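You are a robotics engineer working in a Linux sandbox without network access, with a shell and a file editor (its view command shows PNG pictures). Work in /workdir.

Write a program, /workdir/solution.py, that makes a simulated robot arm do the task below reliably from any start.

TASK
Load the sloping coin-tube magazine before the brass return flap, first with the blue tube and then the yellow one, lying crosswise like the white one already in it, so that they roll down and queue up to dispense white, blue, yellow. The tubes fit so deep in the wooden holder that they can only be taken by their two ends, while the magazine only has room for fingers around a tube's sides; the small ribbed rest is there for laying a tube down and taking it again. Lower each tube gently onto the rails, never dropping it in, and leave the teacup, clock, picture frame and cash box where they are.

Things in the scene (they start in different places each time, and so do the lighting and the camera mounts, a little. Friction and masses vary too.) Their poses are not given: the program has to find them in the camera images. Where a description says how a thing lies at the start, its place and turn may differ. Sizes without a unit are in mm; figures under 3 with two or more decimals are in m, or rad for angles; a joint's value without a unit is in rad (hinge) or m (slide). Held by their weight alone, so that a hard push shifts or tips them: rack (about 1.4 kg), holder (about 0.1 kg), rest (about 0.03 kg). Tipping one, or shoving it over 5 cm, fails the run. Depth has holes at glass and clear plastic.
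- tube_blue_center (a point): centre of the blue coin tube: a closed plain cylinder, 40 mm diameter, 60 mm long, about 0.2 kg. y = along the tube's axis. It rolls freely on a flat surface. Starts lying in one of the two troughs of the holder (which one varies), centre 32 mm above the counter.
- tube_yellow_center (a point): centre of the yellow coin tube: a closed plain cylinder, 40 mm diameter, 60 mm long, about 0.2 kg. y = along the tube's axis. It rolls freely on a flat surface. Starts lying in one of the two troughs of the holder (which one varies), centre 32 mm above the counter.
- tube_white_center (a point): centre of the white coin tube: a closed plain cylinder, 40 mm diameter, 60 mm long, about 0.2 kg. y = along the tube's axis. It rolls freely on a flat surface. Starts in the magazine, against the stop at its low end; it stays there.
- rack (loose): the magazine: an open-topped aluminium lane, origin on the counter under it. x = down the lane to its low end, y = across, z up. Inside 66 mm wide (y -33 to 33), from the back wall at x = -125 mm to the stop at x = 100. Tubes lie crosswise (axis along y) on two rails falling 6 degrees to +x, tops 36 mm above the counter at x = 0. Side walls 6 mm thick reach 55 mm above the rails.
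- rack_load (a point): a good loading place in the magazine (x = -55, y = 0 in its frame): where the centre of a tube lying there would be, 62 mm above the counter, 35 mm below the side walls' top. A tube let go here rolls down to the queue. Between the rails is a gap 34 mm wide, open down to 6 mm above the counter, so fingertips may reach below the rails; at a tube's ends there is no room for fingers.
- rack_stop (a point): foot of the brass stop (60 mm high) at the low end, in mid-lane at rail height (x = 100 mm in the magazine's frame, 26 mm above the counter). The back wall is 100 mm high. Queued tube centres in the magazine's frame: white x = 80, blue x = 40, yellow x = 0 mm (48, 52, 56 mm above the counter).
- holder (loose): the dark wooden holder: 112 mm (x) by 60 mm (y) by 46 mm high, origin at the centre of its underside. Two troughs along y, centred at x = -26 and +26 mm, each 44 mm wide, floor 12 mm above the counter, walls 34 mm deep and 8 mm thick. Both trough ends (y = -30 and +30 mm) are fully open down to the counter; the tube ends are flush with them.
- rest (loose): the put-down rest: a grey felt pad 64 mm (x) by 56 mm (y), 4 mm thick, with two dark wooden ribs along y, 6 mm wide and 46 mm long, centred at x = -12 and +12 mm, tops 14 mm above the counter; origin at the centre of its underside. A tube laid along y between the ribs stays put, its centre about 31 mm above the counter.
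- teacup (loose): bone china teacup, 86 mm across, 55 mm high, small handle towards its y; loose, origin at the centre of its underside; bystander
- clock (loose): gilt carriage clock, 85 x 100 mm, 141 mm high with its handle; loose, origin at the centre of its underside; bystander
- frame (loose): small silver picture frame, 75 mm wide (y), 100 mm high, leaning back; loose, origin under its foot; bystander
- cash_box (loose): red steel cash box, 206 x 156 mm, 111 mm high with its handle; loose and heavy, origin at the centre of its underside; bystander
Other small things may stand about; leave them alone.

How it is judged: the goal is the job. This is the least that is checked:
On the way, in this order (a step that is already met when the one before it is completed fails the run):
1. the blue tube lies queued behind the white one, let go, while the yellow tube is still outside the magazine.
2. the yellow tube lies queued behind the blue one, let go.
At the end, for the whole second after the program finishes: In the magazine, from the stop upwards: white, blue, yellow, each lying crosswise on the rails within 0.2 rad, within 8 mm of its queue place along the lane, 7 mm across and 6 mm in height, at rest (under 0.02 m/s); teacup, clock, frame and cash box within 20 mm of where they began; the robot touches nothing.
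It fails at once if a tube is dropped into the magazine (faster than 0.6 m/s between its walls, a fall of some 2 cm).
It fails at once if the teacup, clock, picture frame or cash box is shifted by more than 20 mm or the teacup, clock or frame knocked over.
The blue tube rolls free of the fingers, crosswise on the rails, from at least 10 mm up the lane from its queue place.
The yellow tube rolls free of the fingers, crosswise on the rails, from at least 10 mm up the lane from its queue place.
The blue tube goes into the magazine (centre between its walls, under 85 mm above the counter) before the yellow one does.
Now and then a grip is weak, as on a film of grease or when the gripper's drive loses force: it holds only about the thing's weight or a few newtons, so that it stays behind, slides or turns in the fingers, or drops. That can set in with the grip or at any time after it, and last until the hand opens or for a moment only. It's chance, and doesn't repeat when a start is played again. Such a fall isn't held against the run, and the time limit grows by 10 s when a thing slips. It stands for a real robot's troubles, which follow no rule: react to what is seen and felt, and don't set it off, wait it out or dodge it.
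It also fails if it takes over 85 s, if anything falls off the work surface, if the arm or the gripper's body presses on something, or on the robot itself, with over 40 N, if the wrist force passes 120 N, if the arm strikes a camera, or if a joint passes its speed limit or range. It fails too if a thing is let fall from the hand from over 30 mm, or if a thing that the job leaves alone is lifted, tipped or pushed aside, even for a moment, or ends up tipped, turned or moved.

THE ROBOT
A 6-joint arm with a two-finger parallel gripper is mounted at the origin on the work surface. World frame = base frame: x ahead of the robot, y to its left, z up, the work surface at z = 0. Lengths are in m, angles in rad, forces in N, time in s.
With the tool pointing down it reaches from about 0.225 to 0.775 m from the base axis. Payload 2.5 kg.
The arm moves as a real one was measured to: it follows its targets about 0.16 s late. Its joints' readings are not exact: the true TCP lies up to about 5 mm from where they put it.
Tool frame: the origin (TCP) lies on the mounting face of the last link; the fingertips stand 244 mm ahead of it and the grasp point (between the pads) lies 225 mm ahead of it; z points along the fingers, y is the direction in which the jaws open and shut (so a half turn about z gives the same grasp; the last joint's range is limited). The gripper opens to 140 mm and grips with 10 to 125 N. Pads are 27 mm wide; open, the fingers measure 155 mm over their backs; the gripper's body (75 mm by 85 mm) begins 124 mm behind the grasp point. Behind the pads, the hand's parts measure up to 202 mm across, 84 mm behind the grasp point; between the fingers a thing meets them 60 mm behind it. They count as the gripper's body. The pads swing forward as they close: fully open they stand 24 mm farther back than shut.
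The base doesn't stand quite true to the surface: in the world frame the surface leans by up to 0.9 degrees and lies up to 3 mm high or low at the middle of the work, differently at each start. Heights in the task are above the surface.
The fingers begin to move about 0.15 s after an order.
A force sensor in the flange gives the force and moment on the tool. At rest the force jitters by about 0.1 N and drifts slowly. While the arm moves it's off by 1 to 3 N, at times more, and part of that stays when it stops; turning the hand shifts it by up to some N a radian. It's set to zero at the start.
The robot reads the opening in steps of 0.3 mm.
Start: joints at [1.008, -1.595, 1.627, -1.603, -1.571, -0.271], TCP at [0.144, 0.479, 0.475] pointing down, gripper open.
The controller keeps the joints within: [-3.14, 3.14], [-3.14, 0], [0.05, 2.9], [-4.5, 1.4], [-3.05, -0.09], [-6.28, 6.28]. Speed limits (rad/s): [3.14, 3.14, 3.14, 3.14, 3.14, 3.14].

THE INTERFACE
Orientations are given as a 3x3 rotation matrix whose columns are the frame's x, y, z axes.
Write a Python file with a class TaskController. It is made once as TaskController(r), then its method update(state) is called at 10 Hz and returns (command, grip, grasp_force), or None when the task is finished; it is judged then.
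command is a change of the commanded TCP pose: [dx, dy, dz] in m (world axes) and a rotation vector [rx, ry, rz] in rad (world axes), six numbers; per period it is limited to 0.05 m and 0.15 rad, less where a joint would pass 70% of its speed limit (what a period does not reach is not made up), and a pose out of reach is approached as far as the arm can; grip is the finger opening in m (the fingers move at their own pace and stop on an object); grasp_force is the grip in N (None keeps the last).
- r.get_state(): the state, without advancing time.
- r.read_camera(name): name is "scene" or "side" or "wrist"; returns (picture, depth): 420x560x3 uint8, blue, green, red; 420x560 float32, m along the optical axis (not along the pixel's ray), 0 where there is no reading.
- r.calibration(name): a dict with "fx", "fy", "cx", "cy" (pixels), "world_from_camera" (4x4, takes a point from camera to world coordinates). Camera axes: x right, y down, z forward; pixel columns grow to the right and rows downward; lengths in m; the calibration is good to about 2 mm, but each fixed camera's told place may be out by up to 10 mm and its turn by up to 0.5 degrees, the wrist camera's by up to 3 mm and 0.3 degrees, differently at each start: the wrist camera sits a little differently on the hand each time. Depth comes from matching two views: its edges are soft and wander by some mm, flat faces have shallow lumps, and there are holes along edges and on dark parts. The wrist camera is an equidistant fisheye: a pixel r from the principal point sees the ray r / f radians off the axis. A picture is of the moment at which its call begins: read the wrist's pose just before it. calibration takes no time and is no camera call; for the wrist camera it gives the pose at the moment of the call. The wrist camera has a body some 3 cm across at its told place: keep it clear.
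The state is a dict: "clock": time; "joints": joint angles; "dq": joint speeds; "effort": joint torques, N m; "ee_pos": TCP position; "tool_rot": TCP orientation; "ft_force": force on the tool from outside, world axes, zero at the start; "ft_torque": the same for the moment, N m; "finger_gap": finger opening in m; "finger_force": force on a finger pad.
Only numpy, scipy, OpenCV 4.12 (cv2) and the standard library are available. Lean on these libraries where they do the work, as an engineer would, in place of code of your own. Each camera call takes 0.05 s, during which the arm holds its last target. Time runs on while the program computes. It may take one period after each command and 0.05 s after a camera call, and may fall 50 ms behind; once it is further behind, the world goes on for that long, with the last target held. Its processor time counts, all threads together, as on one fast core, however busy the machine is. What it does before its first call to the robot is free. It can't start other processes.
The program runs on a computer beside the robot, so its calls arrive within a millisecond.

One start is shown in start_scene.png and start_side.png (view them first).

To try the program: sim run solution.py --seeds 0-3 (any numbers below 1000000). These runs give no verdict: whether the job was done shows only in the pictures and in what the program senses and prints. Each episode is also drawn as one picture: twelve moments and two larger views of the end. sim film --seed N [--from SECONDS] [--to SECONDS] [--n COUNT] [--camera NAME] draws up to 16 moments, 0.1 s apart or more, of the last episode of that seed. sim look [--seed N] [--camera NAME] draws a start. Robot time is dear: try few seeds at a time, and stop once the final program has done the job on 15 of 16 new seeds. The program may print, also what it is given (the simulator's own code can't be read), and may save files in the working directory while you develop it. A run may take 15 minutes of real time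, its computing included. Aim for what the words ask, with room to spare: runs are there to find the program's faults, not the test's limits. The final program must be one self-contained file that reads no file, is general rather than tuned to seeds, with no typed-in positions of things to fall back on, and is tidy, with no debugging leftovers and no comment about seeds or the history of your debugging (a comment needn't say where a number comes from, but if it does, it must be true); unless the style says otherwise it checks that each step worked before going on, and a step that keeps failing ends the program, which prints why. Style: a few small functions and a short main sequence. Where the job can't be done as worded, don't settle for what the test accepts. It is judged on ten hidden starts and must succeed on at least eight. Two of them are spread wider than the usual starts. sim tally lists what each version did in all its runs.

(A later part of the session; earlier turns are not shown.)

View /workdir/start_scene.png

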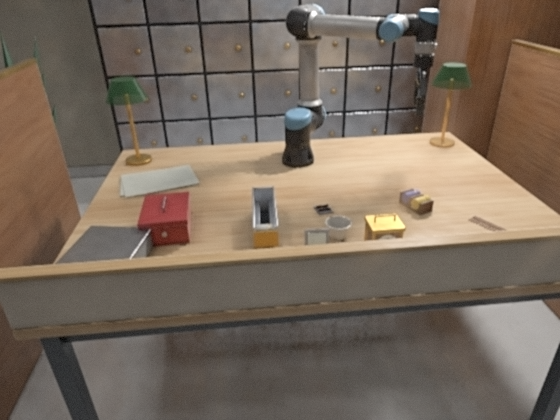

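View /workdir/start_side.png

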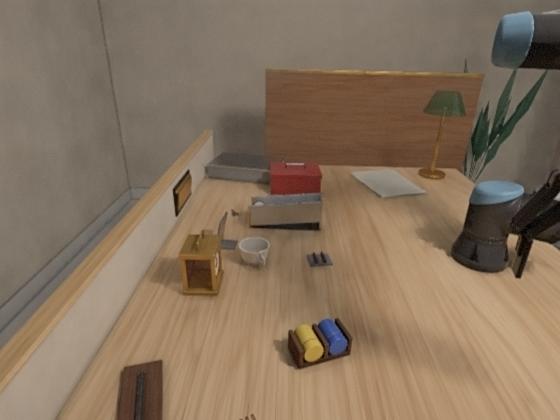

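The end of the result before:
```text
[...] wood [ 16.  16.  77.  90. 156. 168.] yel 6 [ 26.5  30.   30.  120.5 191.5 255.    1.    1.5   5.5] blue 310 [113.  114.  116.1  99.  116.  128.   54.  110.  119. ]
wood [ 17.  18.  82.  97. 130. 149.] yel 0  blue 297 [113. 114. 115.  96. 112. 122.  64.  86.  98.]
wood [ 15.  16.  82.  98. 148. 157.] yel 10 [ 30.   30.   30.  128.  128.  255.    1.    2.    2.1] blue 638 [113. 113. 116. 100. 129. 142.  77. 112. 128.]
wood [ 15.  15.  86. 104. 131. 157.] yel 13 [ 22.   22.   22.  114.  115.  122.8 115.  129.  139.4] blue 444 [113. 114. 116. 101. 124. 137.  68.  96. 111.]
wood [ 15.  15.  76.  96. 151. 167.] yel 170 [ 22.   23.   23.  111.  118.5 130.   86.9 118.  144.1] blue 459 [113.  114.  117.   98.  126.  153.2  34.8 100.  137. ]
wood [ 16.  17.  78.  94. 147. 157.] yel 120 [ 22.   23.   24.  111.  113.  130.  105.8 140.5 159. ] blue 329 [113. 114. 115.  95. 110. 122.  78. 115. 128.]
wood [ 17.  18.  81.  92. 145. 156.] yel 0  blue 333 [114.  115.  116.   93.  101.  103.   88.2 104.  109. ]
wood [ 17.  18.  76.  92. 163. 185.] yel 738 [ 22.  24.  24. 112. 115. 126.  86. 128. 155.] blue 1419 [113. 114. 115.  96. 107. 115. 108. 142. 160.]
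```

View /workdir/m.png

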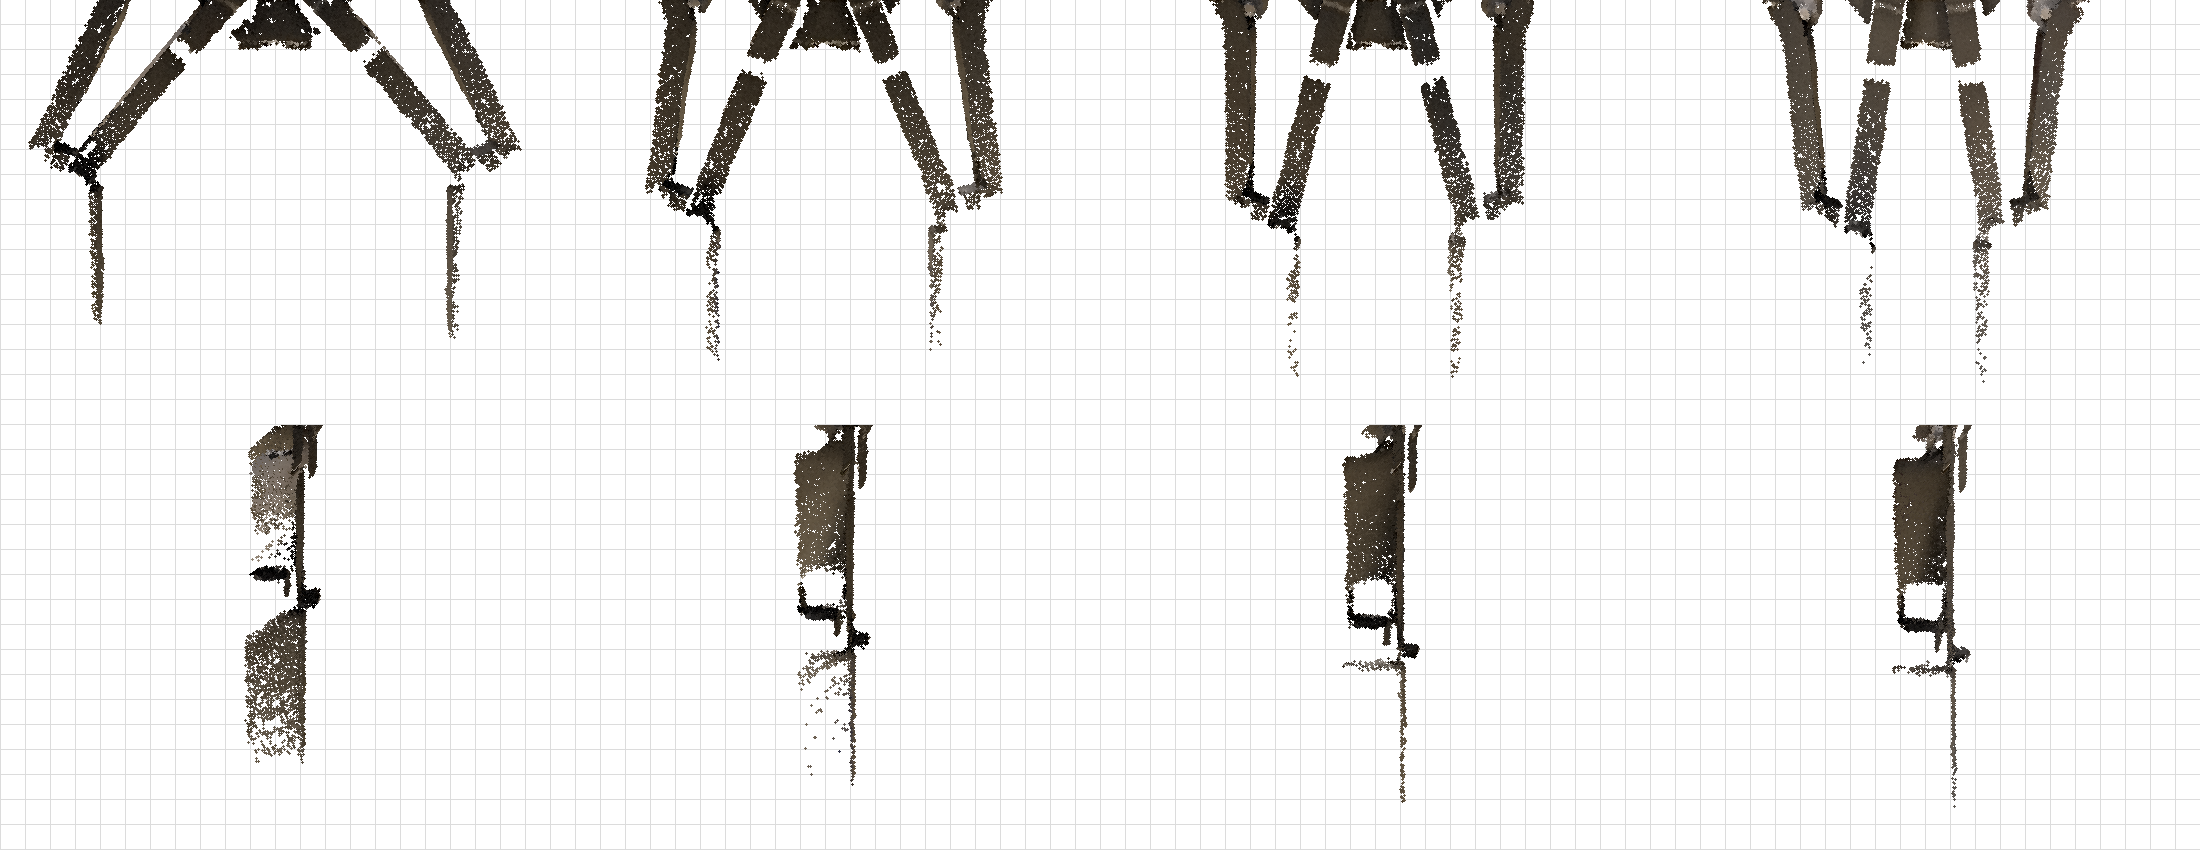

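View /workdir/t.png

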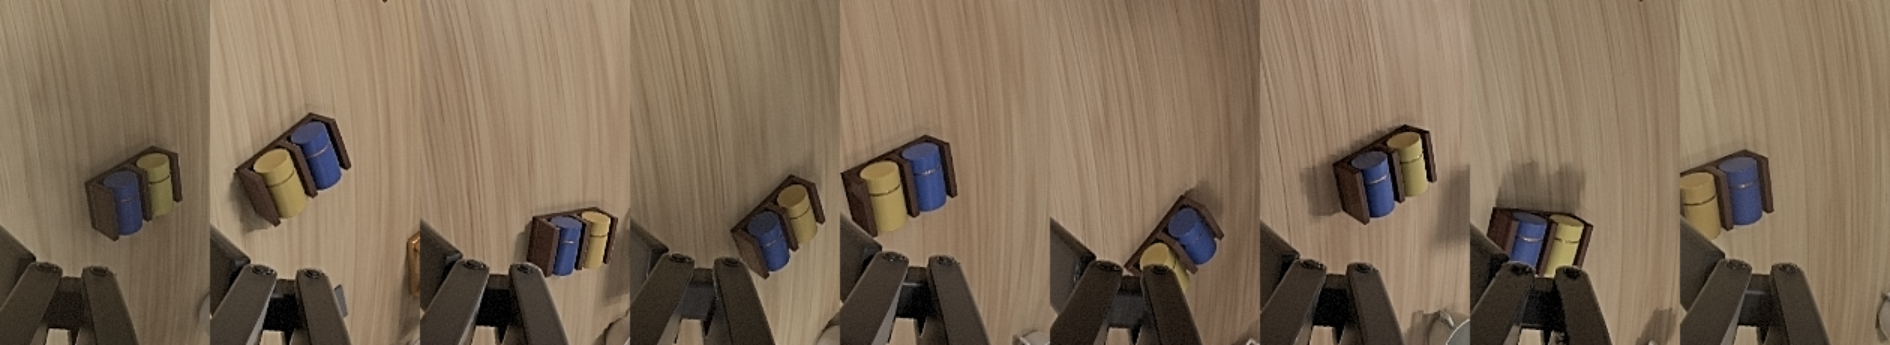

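```bash
cd /workdir; cat > solution.py <<'E'
"""Load the coin-tube magazine with the blue tube, then the yellow one.

Each tube is taken from the holder by its ends, laid on the rest, taken again by its sides
and lowered onto the rails. Every step starts from a fresh wrist-camera look, so a tube that
slips is simply found and taken again. Positions are in the counter's frame (z = height above
the counter), in metres. Steps that move the robot are generators yielding one command a period.
"""
from collections import namedtuple

import cv2
import numpy as np
from scipy.optimize import least_squares
from scipy.spatial.transform import Rotation

PERIOD = 0.1
UP = np.array([0.0, 0.0, 1.0])

# Tubes
RADIUS, LENGTH = 0.020, 0.060
QUEUE_X = {"blue": 0.040, "yellow": 0.0}

# Fixtures as boxes: centre x, y, half size x, y, top at x = 0, fall of the top per unit of x
FALL = np.tan(np.radians(6))
RACK = np.array([[-0.009, s * 0.036, 0.116, 0.003, 0.091, FALL] for s in (-1, 1)]     # walls
                + [[-0.012, s * 0.025, 0.113, 0.008, 0.036, FALL] for s in (-1, 1)]   # rails
                + [[-0.128, 0, 0.003, 0.039, 0.100, 0],                               # back wall
                   [0.103, 0, 0.003, 0.033, 0.060, 0],                                # stop
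                   [-0.012, 0, 0.118, 0.039, 0.006, 0]])                              # floor
REST = np.array([[0, 0, 0.032, 0.028, 0.004, 0]]                                      # pad
                + [[s * 0.012, 0, 0.003, 0.023, 0.014, 0] for s in (-1, 1)])          # ribs
RACK_LOAD = np.array([-0.055, 0.0, 0.062])
REST_SEAT = np.array([0.0, 0.0, 0.031])

# Hand
GRASP = 0.227          # a held tube's centre lies this far ahead of the TCP
GRIP_FORCE = 35.0
HOVER = 0.095          # height of the grasp point for looking and carrying
SURVEY_HEIGHT, SURVEY_REACH = 0.35, 0.48
SURVEY_BEARINGS = (0.15, -0.4, 0.7)
ATTEMPTS = 4

CELL = 0.003           # height maps cover a square in front of the robot
MAP_ORIGIN, MAP_CELLS = np.array([-0.2, -0.75]), 500

Tube = namedtuple("Tube", "centre axis")


class StepFailed(Exception):
    """A step did not work; the message says why."""


# ---------------------------------------------------------------- geometry

def pose(position, rotation):
    matrix = np.eye(4)
    matrix[:3, :3], matrix[:3, 3] = rotation, position
    return matrix


def to_outer(frame, points):
    return points @ frame[:3, :3].T + frame[:3, 3]


def to_inner(frame, points):
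    return (points - frame[:3, 3]) @ frame[:3, :3]


def turn(rotation_vector):
    return Rotation.from_rotvec(rotation_vector).as_matrix()


def flat_pose(x, y, yaw):
    return pose([x, y, 0.0], turn(yaw * UP))


def heading(vector):
    return np.arctan2(vector[1], vector[0])


def hand_rotation(yaw, tilt=0.0):
    """Fingers down with the tool's x at `yaw`, then tilted about the jaws' direction."""
    return turn(yaw * UP) @ np.diag([1.0, -1.0, -1.0]) @ turn([0.0, tilt, 0.0])


def tool_tip(gap):
    """How far the fingertips stand ahead of the grasp point at this opening."""
    return 0.244 - 0.024 * (gap / 0.140) ** 2 - GRASP


# ---------------------------------------------------------------- seeing

def fisheye_rays(cal, shape):
    """Per pixel, the point seen at depth 1."""
    v, u = np.mgrid[:shape[0], :shape[1]]
    x, y = (u - cal["cx"]) / cal["fx"], (v - cal["cy"]) / cal["fy"]
    angle = np.hypot(x, y) + 1e-9
    stretch = np.tan(angle) / angle
    return np.dstack([x * stretch, y * stretch, np.ones(shape)])


def fit_counter(points):
    """The counter's frame in the world, from the plane most of the points lie in."""
    terms = np.c_[points[:, :2], np.ones(len(points))]
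    plane = np.zeros(3)
    for band in (0.025, 0.008, 0.004, 0.002, 0.002):
        near = np.abs(points[:, 2] - terms @ plane) < band
        if near.sum() < 200:
            raise StepFailed("the counter is not in view")
        plane = np.linalg.lstsq(terms[near], points[near, 2], rcond=None)[0]
    return pose([0.0, 0.0, plane[2]], turn([plane[1], -plane[0], 0.0]))


class View:
    """One wrist picture as coloured points in the counter's frame."""

    def __init__(self, picture, depth, rays, camera, hand):
        local = rays * depth[..., None]
        seen = depth > 0
        self.counter = fit_counter(to_outer(camera, local[::6, ::6][seen[::6, ::6]]))
        self.hand = np.linalg.inv(self.counter) @ hand
        self.points = to_outer(np.linalg.inv(self.counter) @ camera, local)
        self.seen = seen

        # `scene` leaves out the hand and what it holds; `solid` also the smeared depth at edges.
        in_hand = to_inner(self.hand, self.points)
        own = (seen & (np.abs(in_hand[..., 0]) < 0.045) & (np.abs(in_hand[..., 1]) < 0.11)
               & (in_hand[..., 2] < 0.02))
        self.scene = seen & (cv2.dilate(own.astype(np.uint8), np.ones((9, 9))) == 0)
        filled = np.where(seen, depth, cv2.medianBlur(depth, 3))
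        step = cv2.morphologyEx(filled, cv2.MORPH_GRADIENT, np.ones((3, 3)))
        self.solid = self.scene & (step < 0.025 * depth)

        # Colours are taken relative to the counter's, which cancels the light's tint.
        logs = np.log(cv2.GaussianBlur(picture, (3, 3), 0).astype(np.float32) + 4)
        tint = logs[..., :2] - logs[..., 1:]
        on_counter = seen & (np.abs(self.points[..., 2]) < 0.002)
        tint -= np.median(tint[on_counter][::20], axis=0)
        self.blue_over_green, self.green_over_red = tint[..., 0], tint[..., 1]

    def colour_mask(self, colour):
        if colour == "blue":
            mask = (self.blue_over_green > 0.45) & (self.green_over_red > 0.1)
        else:
            mask = (self.blue_over_green < -0.14) & (self.green_over_red > -0.01)
        return mask & self.seen & (self.points[..., 2] > 0.008)


def thinned(points, count):
    return points[np.linspace(0, len(points) - 1, min(count, len(points))).astype(int)]


def robust_fit(distances, start, scales):
    """Least squares that trusts distant points less and less."""
    for scale in scales:
        fit = least_squares(distances, start, loss="cauchy", f_scale=scale, x_scale="jac",
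                            ftol=1e-4, max_nfev=20)
        start = fit.x
    return fit


def tube_distance(points, centre, axis):
    along = (points - centre) @ axis
    across = np.linalg.norm(points - centre - np.outer(along, axis), axis=1)
    return np.maximum(across - RADIUS, np.abs(along) - LENGTH / 2)


def fit_tube(points):
    """The tube that best explains the points, and the share of them on its surface."""
    middle = np.append(np.median(points[:, :2], axis=0), np.percentile(points[:, 2], 90))
    yaw = heading(np.linalg.eigh(np.cov(points[:, :2].T))[1][:, 1])
    best, best_share = None, -1.0
    for swing, rise in ((0, 0), (np.pi / 2, 0), (0, np.pi / 2), (0, 0.7), (0, -0.7),
                        (np.pi / 2, 0.7), (np.pi / 2, -0.7)):
        basis = turn((yaw + swing) * UP) @ turn([0.0, rise, 0.0])

        def tube(p):
            return Tube(p[:3], basis @ np.r_[1.0, p[3:]] / np.sqrt(1 + p[3:] @ p[3:]))

        start = np.r_[middle - (RADIUS + 0.01 * abs(np.sin(rise))) * UP, 0.0, 0.0]
        fit = robust_fit(lambda p: tube_distance(points, *tube(p)), start, (0.003, 0.001))
        share = np.mean(np.abs(fit.fun) < 0.002)
        if share > best_share:
            best, best_share = tube(fit.x), share
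        if share > 0.8:
            break
    return best, best_share


def find_tube(view, colour):
    """The tube of this colour, or None."""
    mask = cv2.morphologyEx(view.colour_mask(colour).astype(np.uint8), cv2.MORPH_OPEN,
                            np.ones((2, 2)))
    _, labels, stats, _ = cv2.connectedComponentsWithStats(cv2.dilate(mask, np.ones((7, 7))))
    for label in 1 + np.argsort(-stats[1:, cv2.CC_STAT_AREA])[:3]:
        points = thinned(view.points[(labels == label) & (mask > 0)], 900)
        if len(points) < 120:
            continue
        spread = np.sqrt(np.linalg.eigvalsh(np.cov(points.T)))
        if spread[1] < 0.005:
            continue
        tube, share = fit_tube(points)
        if share > 0.6:
            return tube
    return None


def height_map(points):
    """Greatest height in each cell, indexed [x, y]."""
    cells = np.floor((points[:, :2] - MAP_ORIGIN) / CELL).astype(int)
    inside = ((cells >= 0) & (cells < MAP_CELLS)).all(axis=1)
    heights = np.zeros((MAP_CELLS, MAP_CELLS), np.float32)
    np.maximum.at(heights, tuple(cells[inside].T), points[inside, 2].astype(np.float32))
    return heights


def box_distances(points, boxes):
    """Per point and box: how far it is outside the box's outline, and above its top."""
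    x, y, z = points.T[..., None]
    outside = np.maximum(np.abs(x - boxes[:, 0]) - boxes[:, 2], np.abs(y - boxes[:, 1]) - boxes[:, 3])
    return outside, z - boxes[:, 4] + boxes[:, 5] * x


def match_fixture(points, boxes, yaws):
    """Rough x, y, yaw of a fixture, by sliding its height profile over the points'."""
    low = np.maximum((points[:, :2].min(axis=0) - MAP_ORIGIN) // CELL, 0).astype(int)
    high = ((points[:, :2].max(axis=0) - MAP_ORIGIN) // CELL).astype(int)
    half = int((np.abs(boxes[:, :2]) + boxes[:, 2:4]).max() * 1.3 / CELL)
    heights = np.minimum(height_map(points), 1.2 * boxes[:, 4].max())
    heights = np.pad(heights[low[0]:high[0] + 1, low[1]:high[1] + 1], half)
    heights = cv2.GaussianBlur(cv2.morphologyEx(heights, cv2.MORPH_CLOSE, np.ones((2, 2))), (3, 3), 0)
    grid = np.mgrid[-half:half + 1, -half:half + 1, :1].reshape(3, -1).T * CELL
    best_score, best = -np.inf, None
    for yaw in yaws:
        outside, above = box_distances(to_inner(flat_pose(0, 0, yaw), grid), boxes)
        profile = np.where(outside < CELL / 2, -above, 0).max(axis=1)
        profile = profile.reshape(2 * half + 1, -1).astype(np.float32)
        weight = (outside.min(axis=1) < 0.009).reshape(profile.shape).astype(np.float32)
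        score = (2 * cv2.matchTemplate(heights, profile, cv2.TM_CCORR)
                 - cv2.matchTemplate(heights ** 2, weight, cv2.TM_CCORR)) / (profile ** 2).sum()
        if score.max() > best_score:
            cell = np.unravel_index(score.argmax(), score.shape)
            best_score, best = score.max(), np.r_[MAP_ORIGIN + (low + cell + 0.5) * CELL, yaw]
    return best, best_score - 1


def find_fixture(view, boxes, near=None):
    """Pose of the rack or the rest, sought everywhere or around an earlier pose; or None."""
    points = view.points[view.scene]
    size = (np.abs(boxes[:, :2]) + boxes[:, 2:4]).max(axis=0)
    if near is None:
        points = points[np.hypot(points[:, 0], points[:, 1]) < 0.9]
        yaws = np.arange(-np.pi, np.pi if boxes is RACK else 0, 0.1)
    else:
        points = points[(np.abs(to_inner(near, points)[:, :2]) < size + 0.04).all(axis=1)]
        yaws = heading(near[:, 0]) + np.arange(-0.3, 0.31, 0.1)
    points = points[points[:, 2] < 0.12]
    if len(points) < 500:
        return None
    rough, _ = match_fixture(points, boxes, yaws)

    points = points[(np.abs(to_inner(flat_pose(*rough), points)[:, :2]) < size + 0.008).all(axis=1)]
    points = thinned(points, 2500)

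    def distances(p):
        gaps = np.maximum(*box_distances(to_inner(flat_pose(*p), points), boxes))
        return np.minimum(gaps.min(axis=1), points[:, 2])

    raised = points[:, 2] > 0.002
    if raised.sum() < 200:
        return None
    fit = robust_fit(distances, rough, (0.003, 0.001))
    return flat_pose(*fit.x) if np.mean(np.abs(fit.fun[raised]) < 0.002) > 0.55 else None


# ---------------------------------------------------------------- moving

class Arm:
    """The hand's commanded pose (at the grasp point), its grip and its camera."""

    def __init__(self, robot):
        self.robot = robot
        self.state = robot.get_state()
        self.target = self.measured()
        self.counter = np.eye(4)
        self.grip = self.state["finger_gap"]
        self.held_width = None
        self.rays = None

    def measured(self):
        rotation = self.state["tool_rot"]
        return pose(self.state["ee_pos"] + GRASP * rotation[:, 2], rotation)

    @property
    def hand(self):
        return np.linalg.inv(self.counter) @ self.target

    def nearest_yaw(self, yaw):
        """Of the yaws giving the same grasp, one that is close and does not wind up the wrist."""
        options = yaw + np.pi * np.arange(-2, 3)
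        now = (heading(self.hand[:, 0]) + 0.75 * np.pi) % (2 * np.pi) - 0.75 * np.pi
        return options[np.argmin(np.abs(options - now) + 0.6 * np.abs(options - 0.25 * np.pi))]

    def step(self, hand):
        old, new = self.target, self.counter @ hand
        self.target = new
        shift = new[:3, 3] - old[:3, 3] - GRASP * (new[:3, 2] - old[:3, 2])
        yield np.r_[shift, Rotation.from_matrix(new[:3, :3] @ old[:3, :3].T).as_rotvec()]
        if self.held_width and self.state["finger_gap"] < self.held_width - 0.008:
            self.held_width = None
            raise StepFailed("the tube slipped out of the fingers")

    def wait(self, seconds):
        for _ in range(round(seconds / PERIOD)):
            yield from self.step(self.hand)

    def settle(self):
        for _ in range(10):
            yield from self.wait(PERIOD)
            if np.abs(self.state["dq"]).max() < 0.015:
                break

    def move(self, position, rotation=None, speed=0.35, force_limit=np.inf):
        """A smooth straight move; stops and fails if the hand is pushed back by `force_limit`."""
        start, force = self.hand, self.state["ft_force"]
        shift = position - start[:3, 3]
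        spin = (np.zeros(3) if rotation is None
                else Rotation.from_matrix(rotation @ start[:3, :3].T).as_rotvec())
        length, angle = np.linalg.norm(shift), np.linalg.norm(spin)
        seconds = max(1.5 * length / speed, 1.5 * angle / 1.4, np.sqrt(6 * length / 1.2), PERIOD)
        for t in np.linspace(0, 1, int(np.ceil(seconds / PERIOD)) + 1)[1:]:
            s = t * t * (3 - 2 * t)
            yield from self.step(pose(start[:3, 3] + s * shift, turn(s * spin) @ start[:3, :3]))
            if (force - self.state["ft_force"]) @ shift > force_limit * length:
                yield from self.step(np.linalg.inv(self.counter) @ self.measured())
                raise StepFailed("the hand met something on its way")

    def rise(self, height, speed=0.35):
        position = self.hand[:3, 3]
        if height > position[2] + 0.001:
            yield from self.move(np.r_[position[:2], height], speed=speed)

    def touch_down(self, travel):
        """Creep down until the support pushes back, and stay where that began."""
        force, trail = self.state["ft_force"][2], []
        for _ in range(round(travel / 0.0007)):
            trail.append(np.linalg.inv(self.counter) @ self.measured())
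            yield from self.step(pose(self.hand[:3, 3] - 0.0007 * UP, self.hand[:3, :3]))
            if self.state["ft_force"][2] - force > 3.0:
                yield from self.step(trail[-1])
                return True
        return False

    def set_fingers(self, opening):
        self.grip, self.held_width = opening, None
        yield from self.wait(0.3)
        for _ in range(12):
            gap = self.state["finger_gap"]
            yield from self.wait(PERIOD)
            if abs(self.state["finger_gap"] - gap) < 0.0005:
                break

    def look(self):
        yield from self.settle()
        self.state = self.robot.get_state()
        cal = self.robot.calibration("wrist")
        picture, depth = self.robot.read_camera("wrist")
        if self.rays is None:
            self.rays = fisheye_rays(cal, depth.shape)
        hand = self.measured()
        if np.abs(hand - self.target).max() > 0.003:   # the controller cut a move short
            self.target = hand
        view = View(picture, depth, self.rays, cal["world_from_camera"], hand)
        self.counter = view.counter
        return view


# ---------------------------------------------------------------- the job

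Grasp = namedtuple("Grasp", "hand width opening")


class Scene:
    """What is known of the counter: the fixtures' poses, where the tubes were, how tall things are."""

    def __init__(self):
        self.rack = self.rest = None
        self.tubes = {}
        self.heights = np.zeros((MAP_CELLS, MAP_CELLS), np.float32)

    def carry_height(self, start, end):
        """Height of the grasp point at which hand and tube clear everything along the way."""
        corridor = np.zeros(self.heights.shape, np.uint8)
        ends = [tuple(int(c) for c in (p[:2] - MAP_ORIGIN)[::-1] / CELL) for p in (start, end)]
        cv2.line(corridor, *ends, 1, int(0.12 / CELL))
        return max(HOVER, self.heights[corridor > 0].max(initial=0) + RADIUS + 0.02)

    def in_rack(self, tube):
        x, y, z = to_inner(self.rack, tube.centre)
        return -0.125 < x < 0.1 and abs(y) < 0.033 and z < 0.085

    def queued(self, tube, colour):
        x, _, z = to_inner(self.rack, tube.centre)
        return (self.in_rack(tube) and abs(x - QUEUE_X[colour]) < 0.006
                and abs(z - (0.056 - FALL * x)) < 0.005
                and abs(tube.axis @ self.rack[:3, 1]) > np.cos(0.18))


def travel(arm, scene, position, rotation, speed=0.35):
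    """Rise clear of everything on the way, then go over to `position`, no lower than that."""
    height = scene.carry_height(arm.hand[:3, 3], position)
    yield from arm.rise(height, speed)
    yield from arm.move(np.r_[position[:2], max(height, position[2])], rotation, speed)


def survey_views(arm, scene, bearing):
    """Look down on a sector of the counter from high up and note how tall things are."""
    position = np.array([SURVEY_REACH * np.cos(bearing), SURVEY_REACH * np.sin(bearing), SURVEY_HEIGHT])
    yield from travel(arm, scene, position, hand_rotation(bearing / 2), speed=0.42)
    view = yield from arm.look()
    points = view.points[view.solid]
    scene.heights = np.maximum(scene.heights, height_map(points[points[:, 2] < 0.2]))
    return view


def survey(arm, scene):
    for bearing in SURVEY_BEARINGS:
        view = yield from survey_views(arm, scene, bearing)
        if scene.rack is None:
            scene.rack = find_fixture(view, RACK)
        if scene.rest is None:
            scene.rest = find_fixture(view, REST)
        for colour in QUEUE_X:
            scene.tubes[colour] = scene.tubes.get(colour) or find_tube(view, colour)
        found = {"magazine": scene.rack, "rest": scene.rest, **scene.tubes}
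        missing = [name for name, thing in found.items() if thing is None]
        if not missing:
            return
    raise StepFailed("not found: " + ", ".join(missing))


def watch_tube(arm, colour):
    """Look until the tube lies still. Returns the view and the tube, or None for a tube unseen."""
    before = None
    for _ in range(20):
        view = yield from arm.look()
        tube = find_tube(view, colour)
        if tube is None or (before and np.linalg.norm(tube.centre - before.centre) < 0.002):
            return view, tube
        before = tube
    raise StepFailed("the tube keeps rolling")


def search_tube(arm, scene, colour):
    """Find a tube that got away: first from where the hand is, then from high up."""
    yield from arm.rise(scene.carry_height(arm.hand[:3, 3], arm.hand[:3, 3]) + 0.03)
    yield from arm.set_fingers(0.085)
    _, tube = yield from watch_tube(arm, colour)
    for bearing in SURVEY_BEARINGS:
        if tube is None:
            yield from survey_views(arm, scene, bearing)
            _, tube = yield from watch_tube(arm, colour)
    if tube is None:
        raise StepFailed("the tube is nowhere to be seen")
    scene.tubes[colour] = tube


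def obstruction(points, grasp):
    """How many points lie where the open fingers and their linkage come down."""
    x, y, z = np.abs(to_inner(grasp.hand, points)).T * [[1], [1], [0]] + to_inner(grasp.hand, points).T * [[0], [0], [1]]
    tip = tool_tip(grasp.width)
    pads = (x < 0.0155) & (y > grasp.width / 2 + 0.004) & (y < grasp.opening / 2 + 0.010) & (z < tip)
    linkage = (x < 0.025) & (y < grasp.opening / 2 + 0.036) & (z < tip - 0.062)
    return np.count_nonzero(pads | linkage)


def choose_grasp(arm, view, tube):
    """By the sides if there is room for the fingers, else by the ends."""
    yaw = heading(tube.axis)
    centre = np.r_[tube.centre[:2], max(tube.centre[2], 0.022)]
    if abs(tube.axis[2]) > 0.8:   # standing: a slanted grasp allows laying it down
        options = [(a, 0.75, 2 * RADIUS) for a in heading(arm.hand[:, 0]) + np.arange(4) * np.pi / 4]
    else:
        options = [(yaw, 0.0, 2 * RADIUS), (yaw + np.pi / 2, 0.0, LENGTH)]
    points = view.points[view.solid]
    points = points[np.linalg.norm(points - centre, axis=1) < 0.2]
    for yaw, tilt, width in options:
        for spare in (0.024, 0.012):
            grasp = Grasp(pose(centre, hand_rotation(arm.nearest_yaw(yaw), tilt)), width, width + spare)
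            if obstruction(points, grasp) < 12:
                return grasp
    raise StepFailed("no room for the fingers around the tube")


def pick_up(arm, scene, colour, by_ends):
    """Take the tube from where it was last seen; `by_ends` is the grasp expected there."""
    tube = scene.tubes[colour]
    arm.grip = 0.085
    yaw = arm.nearest_yaw(heading(tube.axis) + by_ends * np.pi / 2)
    yield from travel(arm, scene, tube.centre + 0.07 * UP, hand_rotation(yaw))
    view, tube = yield from watch_tube(arm, colour)
    if tube is None:
        raise StepFailed("the tube is not where it was")
    scene.tubes[colour] = tube

    grasp = choose_grasp(arm, view, tube)
    centre, rotation = grasp.hand[:3, 3], grasp.hand[:3, :3]
    arm.grip = grasp.opening
    yield from arm.move(centre - rotation[:, 2] * (arm.hand[2, 3] - centre[2]) / -rotation[2, 2], rotation)
    yield from arm.wait(0.2)
    yield from arm.move(centre, speed=0.12, force_limit=12)
    yield from arm.settle()
    yield from arm.set_fingers(0.0)
    if abs(arm.state["finger_gap"] - grasp.width) > 0.005:
        yield from arm.set_fingers(grasp.opening)
        raise StepFailed("the fingers did not close on the tube")
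    arm.held_width = grasp.width


def held_tube(view, colour):
    """The held tube in the hand's frame, its axis pointing along +x or +y."""
    tube = find_tube(view, colour)
    if tube is None or np.linalg.norm(tube.centre - view.hand[:3, 3]) > 0.045:
        raise StepFailed("the tube is not seen in the hand")
    axis = tube.axis @ view.hand[:3, :3]
    return Tube(to_inner(view.hand, tube.centre), axis * np.sign(axis[0] + axis[1]))


def crosswise(arm, fixture, tilt=0.0):
    """The hand's rotation that lays the held tube along the fixture's y."""
    across = heading(fixture[:, 0 if arm.held_width == LENGTH else 1])
    return hand_rotation(arm.nearest_yaw(across), tilt)


def slant(arm, held):
    """The tilt of the hand that makes the held tube level."""
    return 0.0 if arm.held_width == LENGTH else np.arctan2(held.axis[2], held.axis[0])


def set_down(arm, position, rotation, spare):
    """Lower the held tube until it bears on its support, and open the fingers by `spare`."""
    yield from arm.move(np.r_[position[:2], arm.hand[2, 3]], rotation, speed=0.2)
    yield from arm.wait(0.2)
    yield from arm.move(position + 0.004 * UP, speed=0.09, force_limit=10)
    yield from arm.settle()
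    if not (yield from arm.touch_down(0.010)):
        print("no support felt")
    yield from arm.set_fingers(arm.held_width + spare)


def lay_on_rest(arm, scene, colour):
    rotation = crosswise(arm, scene.rest)
    beside = scene.rest[:3, 3] - 0.045 * rotation[:, 0]   # from here the tube does not hide the rest
    yield from travel(arm, scene, beside, rotation, speed=0.28)
    view = yield from arm.look()
    held, rest = held_tube(view, colour), find_fixture(view, REST, scene.rest)
    if rest is None:
        raise StepFailed("the rest is not where it was")
    scene.rest = rest
    rotation = crosswise(arm, rest, np.clip(slant(arm, held), -0.8, 0.8))
    seat = to_outer(rest, REST_SEAT)
    yield from set_down(arm, seat - rotation @ held.centre, rotation, 0.02)
    scene.tubes[colour] = Tube(seat, rest[:3, 1])
    yield from arm.rise(HOVER)


def lay_in_rack(arm, scene, colour):
    """Returns False, still holding the tube, if it sits too badly in the fingers for the lane."""
    yield from travel(arm, scene, to_outer(scene.rack, RACK_LOAD), crosswise(arm, scene.rack), speed=0.25)
    view = yield from arm.look()
    held, rack = held_tube(view, colour), find_fixture(view, RACK, scene.rack)
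    if rack is None:
        raise StepFailed("the magazine is not where it was")
    scene.rack = rack
    if abs(slant(arm, held)) > 0.15 or abs(held.centre[0]) > 0.01:
        return False
    rotation = crosswise(arm, rack, slant(arm, held))
    yield from set_down(arm, to_outer(rack, RACK_LOAD) - rotation @ held.centre, rotation, 0.012)
    yield from arm.rise(0.14, speed=0.15)
    return True


def load_tube(arm, scene, colour):
    """Work on one tube until it is seen queued."""
    failures, from_holder = 0, True
    while not scene.queued(scene.tubes[colour], colour):
        try:
            if not arm.held_width:
                yield from pick_up(arm, scene, colour, from_holder)
            if arm.held_width < LENGTH and (yield from lay_in_rack(arm, scene, colour)):
                yield from search_tube(arm, scene, colour)
                if not scene.queued(scene.tubes[colour], colour):
                    raise StepFailed("the tube did not roll into the queue")
            else:
                yield from lay_on_rest(arm, scene, colour)
                from_holder = False
        except StepFailed as failure:
            failures += 1
            print(f"{arm.state['clock']:.1f} s, {colour} tube: {failure}")
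            if failures == ATTEMPTS:
                raise StepFailed(f"the {colour} tube failed {failures} times, last: {failure}")
            if not arm.held_width:
                yield from search_tube(arm, scene, colour)


def job(arm):
    scene = Scene()
    yield from survey(arm, scene)
    for colour in ("blue", "yellow"):
        yield from load_tube(arm, scene, colour)
        print(f"{arm.state['clock']:.1f} s, the {colour} tube is queued")


class TaskController:
    def __init__(self, r):
        self.arm = Arm(r)
        self.steps = job(self.arm)

    def update(self, state):
        self.arm.state = state
        try:
            return next(self.steps), self.arm.grip, GRIP_FORCE
        except StepFailed as failure:
            print("Giving up:", failure)
        except StopIteration:
            pass
        return None
E
cat > off.py <<'E'
import pickle,time,numpy as np,cv2
import solution as S
np.set_printoptions(precision=4,suppress=True,linewidth=200)
def mk(f):
    tag,st,c,im,dp=f
    return S.View(im,dp,S.fisheye_rays(c,dp.shape),c['world_from_camera'],S.pose(st['ee_pos']+S.GRASP*st['tool_rot'][:,2],st['tool_rot']))
def xyz(T): return None if T is None else np.r_[T[:2,3],S.heading(T[:,0])]
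if __name__=='__main__':
  fr,log=pickle.load(open('data/p1.pkl','rb'));rack=rest=None;ims=[]
  for f in fr[:4]:
    t=time.process_time();v=mk(f);print(f[0],time.process_time()-t)
    for c in('blue','yellow'):
        t=time.process_time();print('  ',c,S.find_tube(v,c),time.process_time()-t)
    t=time.process_time();a=S.find_fixture(v,S.RACK,rack);print('   rack',xyz(a),time.process_time()-t);rack=a if rack is None else rack
    t=time.process_time();a=S.find_fixture(v,S.REST,rest);print('   rest',xyz(a),time.process_time()-t);rest=a if rest is None else rest
    im=f[3].copy();im[~v.solid]//=3;im[v.colour_mask('blue')]=(255,0,0);im[v.colour_mask('yellow')]=(0,255,255);ims.append(im)
  cv2.imwrite('m.png',np.vstack([np.hstack(ims[:2]),np.hstack(ims[2:])]))
E
OMP_NUM_THREADS=1 python3 off.py
```

View /workdir/m.png

```text
survey 0.3231978190000001
   blue Tube(centre=array([0.4711, 0.3121, 0.0315]), axis=array([-0.1187,  0.9929,  0.0013])) 0.015672467999999995
   yellow Tube(centre=array([0.5229, 0.3183, 0.0314]), axis=array([-0.0889,  0.996 ,  0.0013])) 0.011707512000000087
Traceback (most recent call last):
  File "/workdir/off.py", line 14, in <module>
    t=time.process_time();a=S.find_fixture(v,S.RACK,rack);print('   rack',xyz(a),time.process_time()-t);rack=a if rack is None else rack
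                            ~~~~~~~~~~~~~~^^^^^^^^^^^^^^^
  File "/workdir/solution.py", line 259, in find_fixture
    rough, _ = match_fixture(points, boxes, yaws)
               ~~~~~~~~~~~~~^^^^^^^^^^^^^^^^^^^^^
  File "/workdir/solution.py", line 238, in match_fixture
    score = (2 * cv2.matchTemplate(heights, profile, cv2.TM_CCORR)
                 ~~~~~~~~~~~~~~~~~^^^^^^^^^^^^^^^^^^^^^^^^^^^^^^^^
cv2.error: OpenCV(4.12.0) /io/opencv/modules/imgproc/src/templmatch.cpp:1168: error: (-215:Assertion failed) (depth == CV_8U || depth == CV_32F) && type == _templ.type() && _img.dims() <= 2 in function 'matchTemplate'
```

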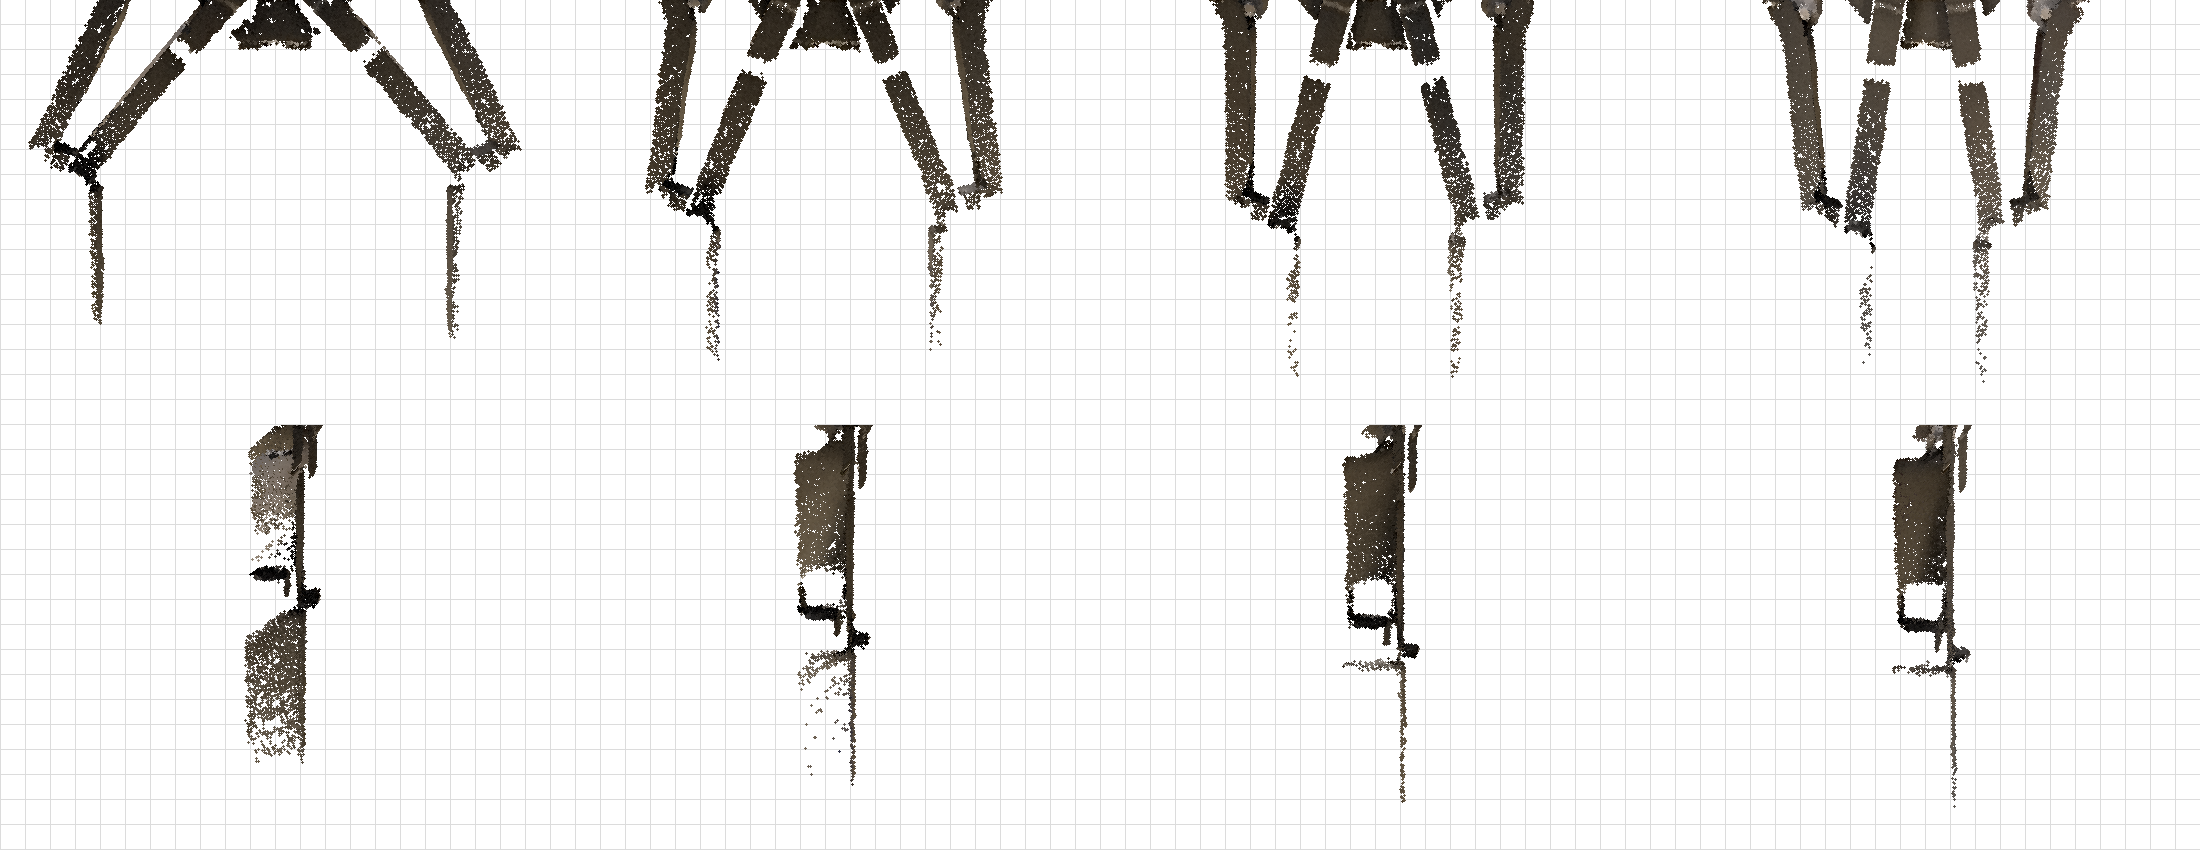

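```bash
cd /workdir; sed -i 's/np.minimum(height_map(points), 1.2 \* boxes\[:, 4\].max())/np.minimum(height_map(points), np.float32(1.2 * boxes[:, 4].max()))/' solution.py; OMP_NUM_THREADS=1 python3 off.py
```

View /workdir/m.png

```text
survey 0.34464227999999997
   blue Tube(centre=array([0.4711, 0.3121, 0.0315]), axis=array([-0.1187,  0.9929,  0.0013])) 0.01963177600000021
   yellow Tube(centre=array([0.5229, 0.3183, 0.0314]), axis=array([-0.0889,  0.996 ,  0.0013])) 0.016557391000000088
   rack [ 0.6059 -0.1385  0.2621] 0.6548467359999999
   rest [ 0.4479 -0.0464 -0.1499] 0.17028555199999995
holder 0.059887445999999844
   blue Tube(centre=array([0.4704, 0.3121, 0.0315]), axis=array([-0.1038,  0.9946,  0.0063])) 0.014705025000000038
   yellow Tube(centre=array([0.5221, 0.3169, 0.0314]), axis=array([-0.1063,  0.9943,  0.0029])) 0.014877606999999848
   rack None 0.11972210299999997
   rest [ 0.4475 -0.0477 -0.148 ] 0.03674546299999992
rest 0.03636059299999994
   blue Tube(centre=array([0.4736, 0.3131, 0.0306]), axis=array([-0.1098,  0.9933, -0.0369])) 0.015852629999999923
   yellow Tube(centre=array([0.5247, 0.3194, 0.0311]), axis=array([-0.1073,  0.994 , -0.0191])) 0.020370062000000022
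   rack [ 0.6084 -0.1382  0.2571] 0.1381351160000004
   rest [ 0.4498 -0.0462 -0.156 ] 0.04702450800000024
rack 0.03535495700000002
   blue None 0.0032686420000000993
   yellow None 0.0032764639999998124
   rack [ 0.6127 -0.1391  0.2593] 0.15258030599999994
   rest [ 0.4538 -0.0469 -0.1601] 0.04832076299999999
```

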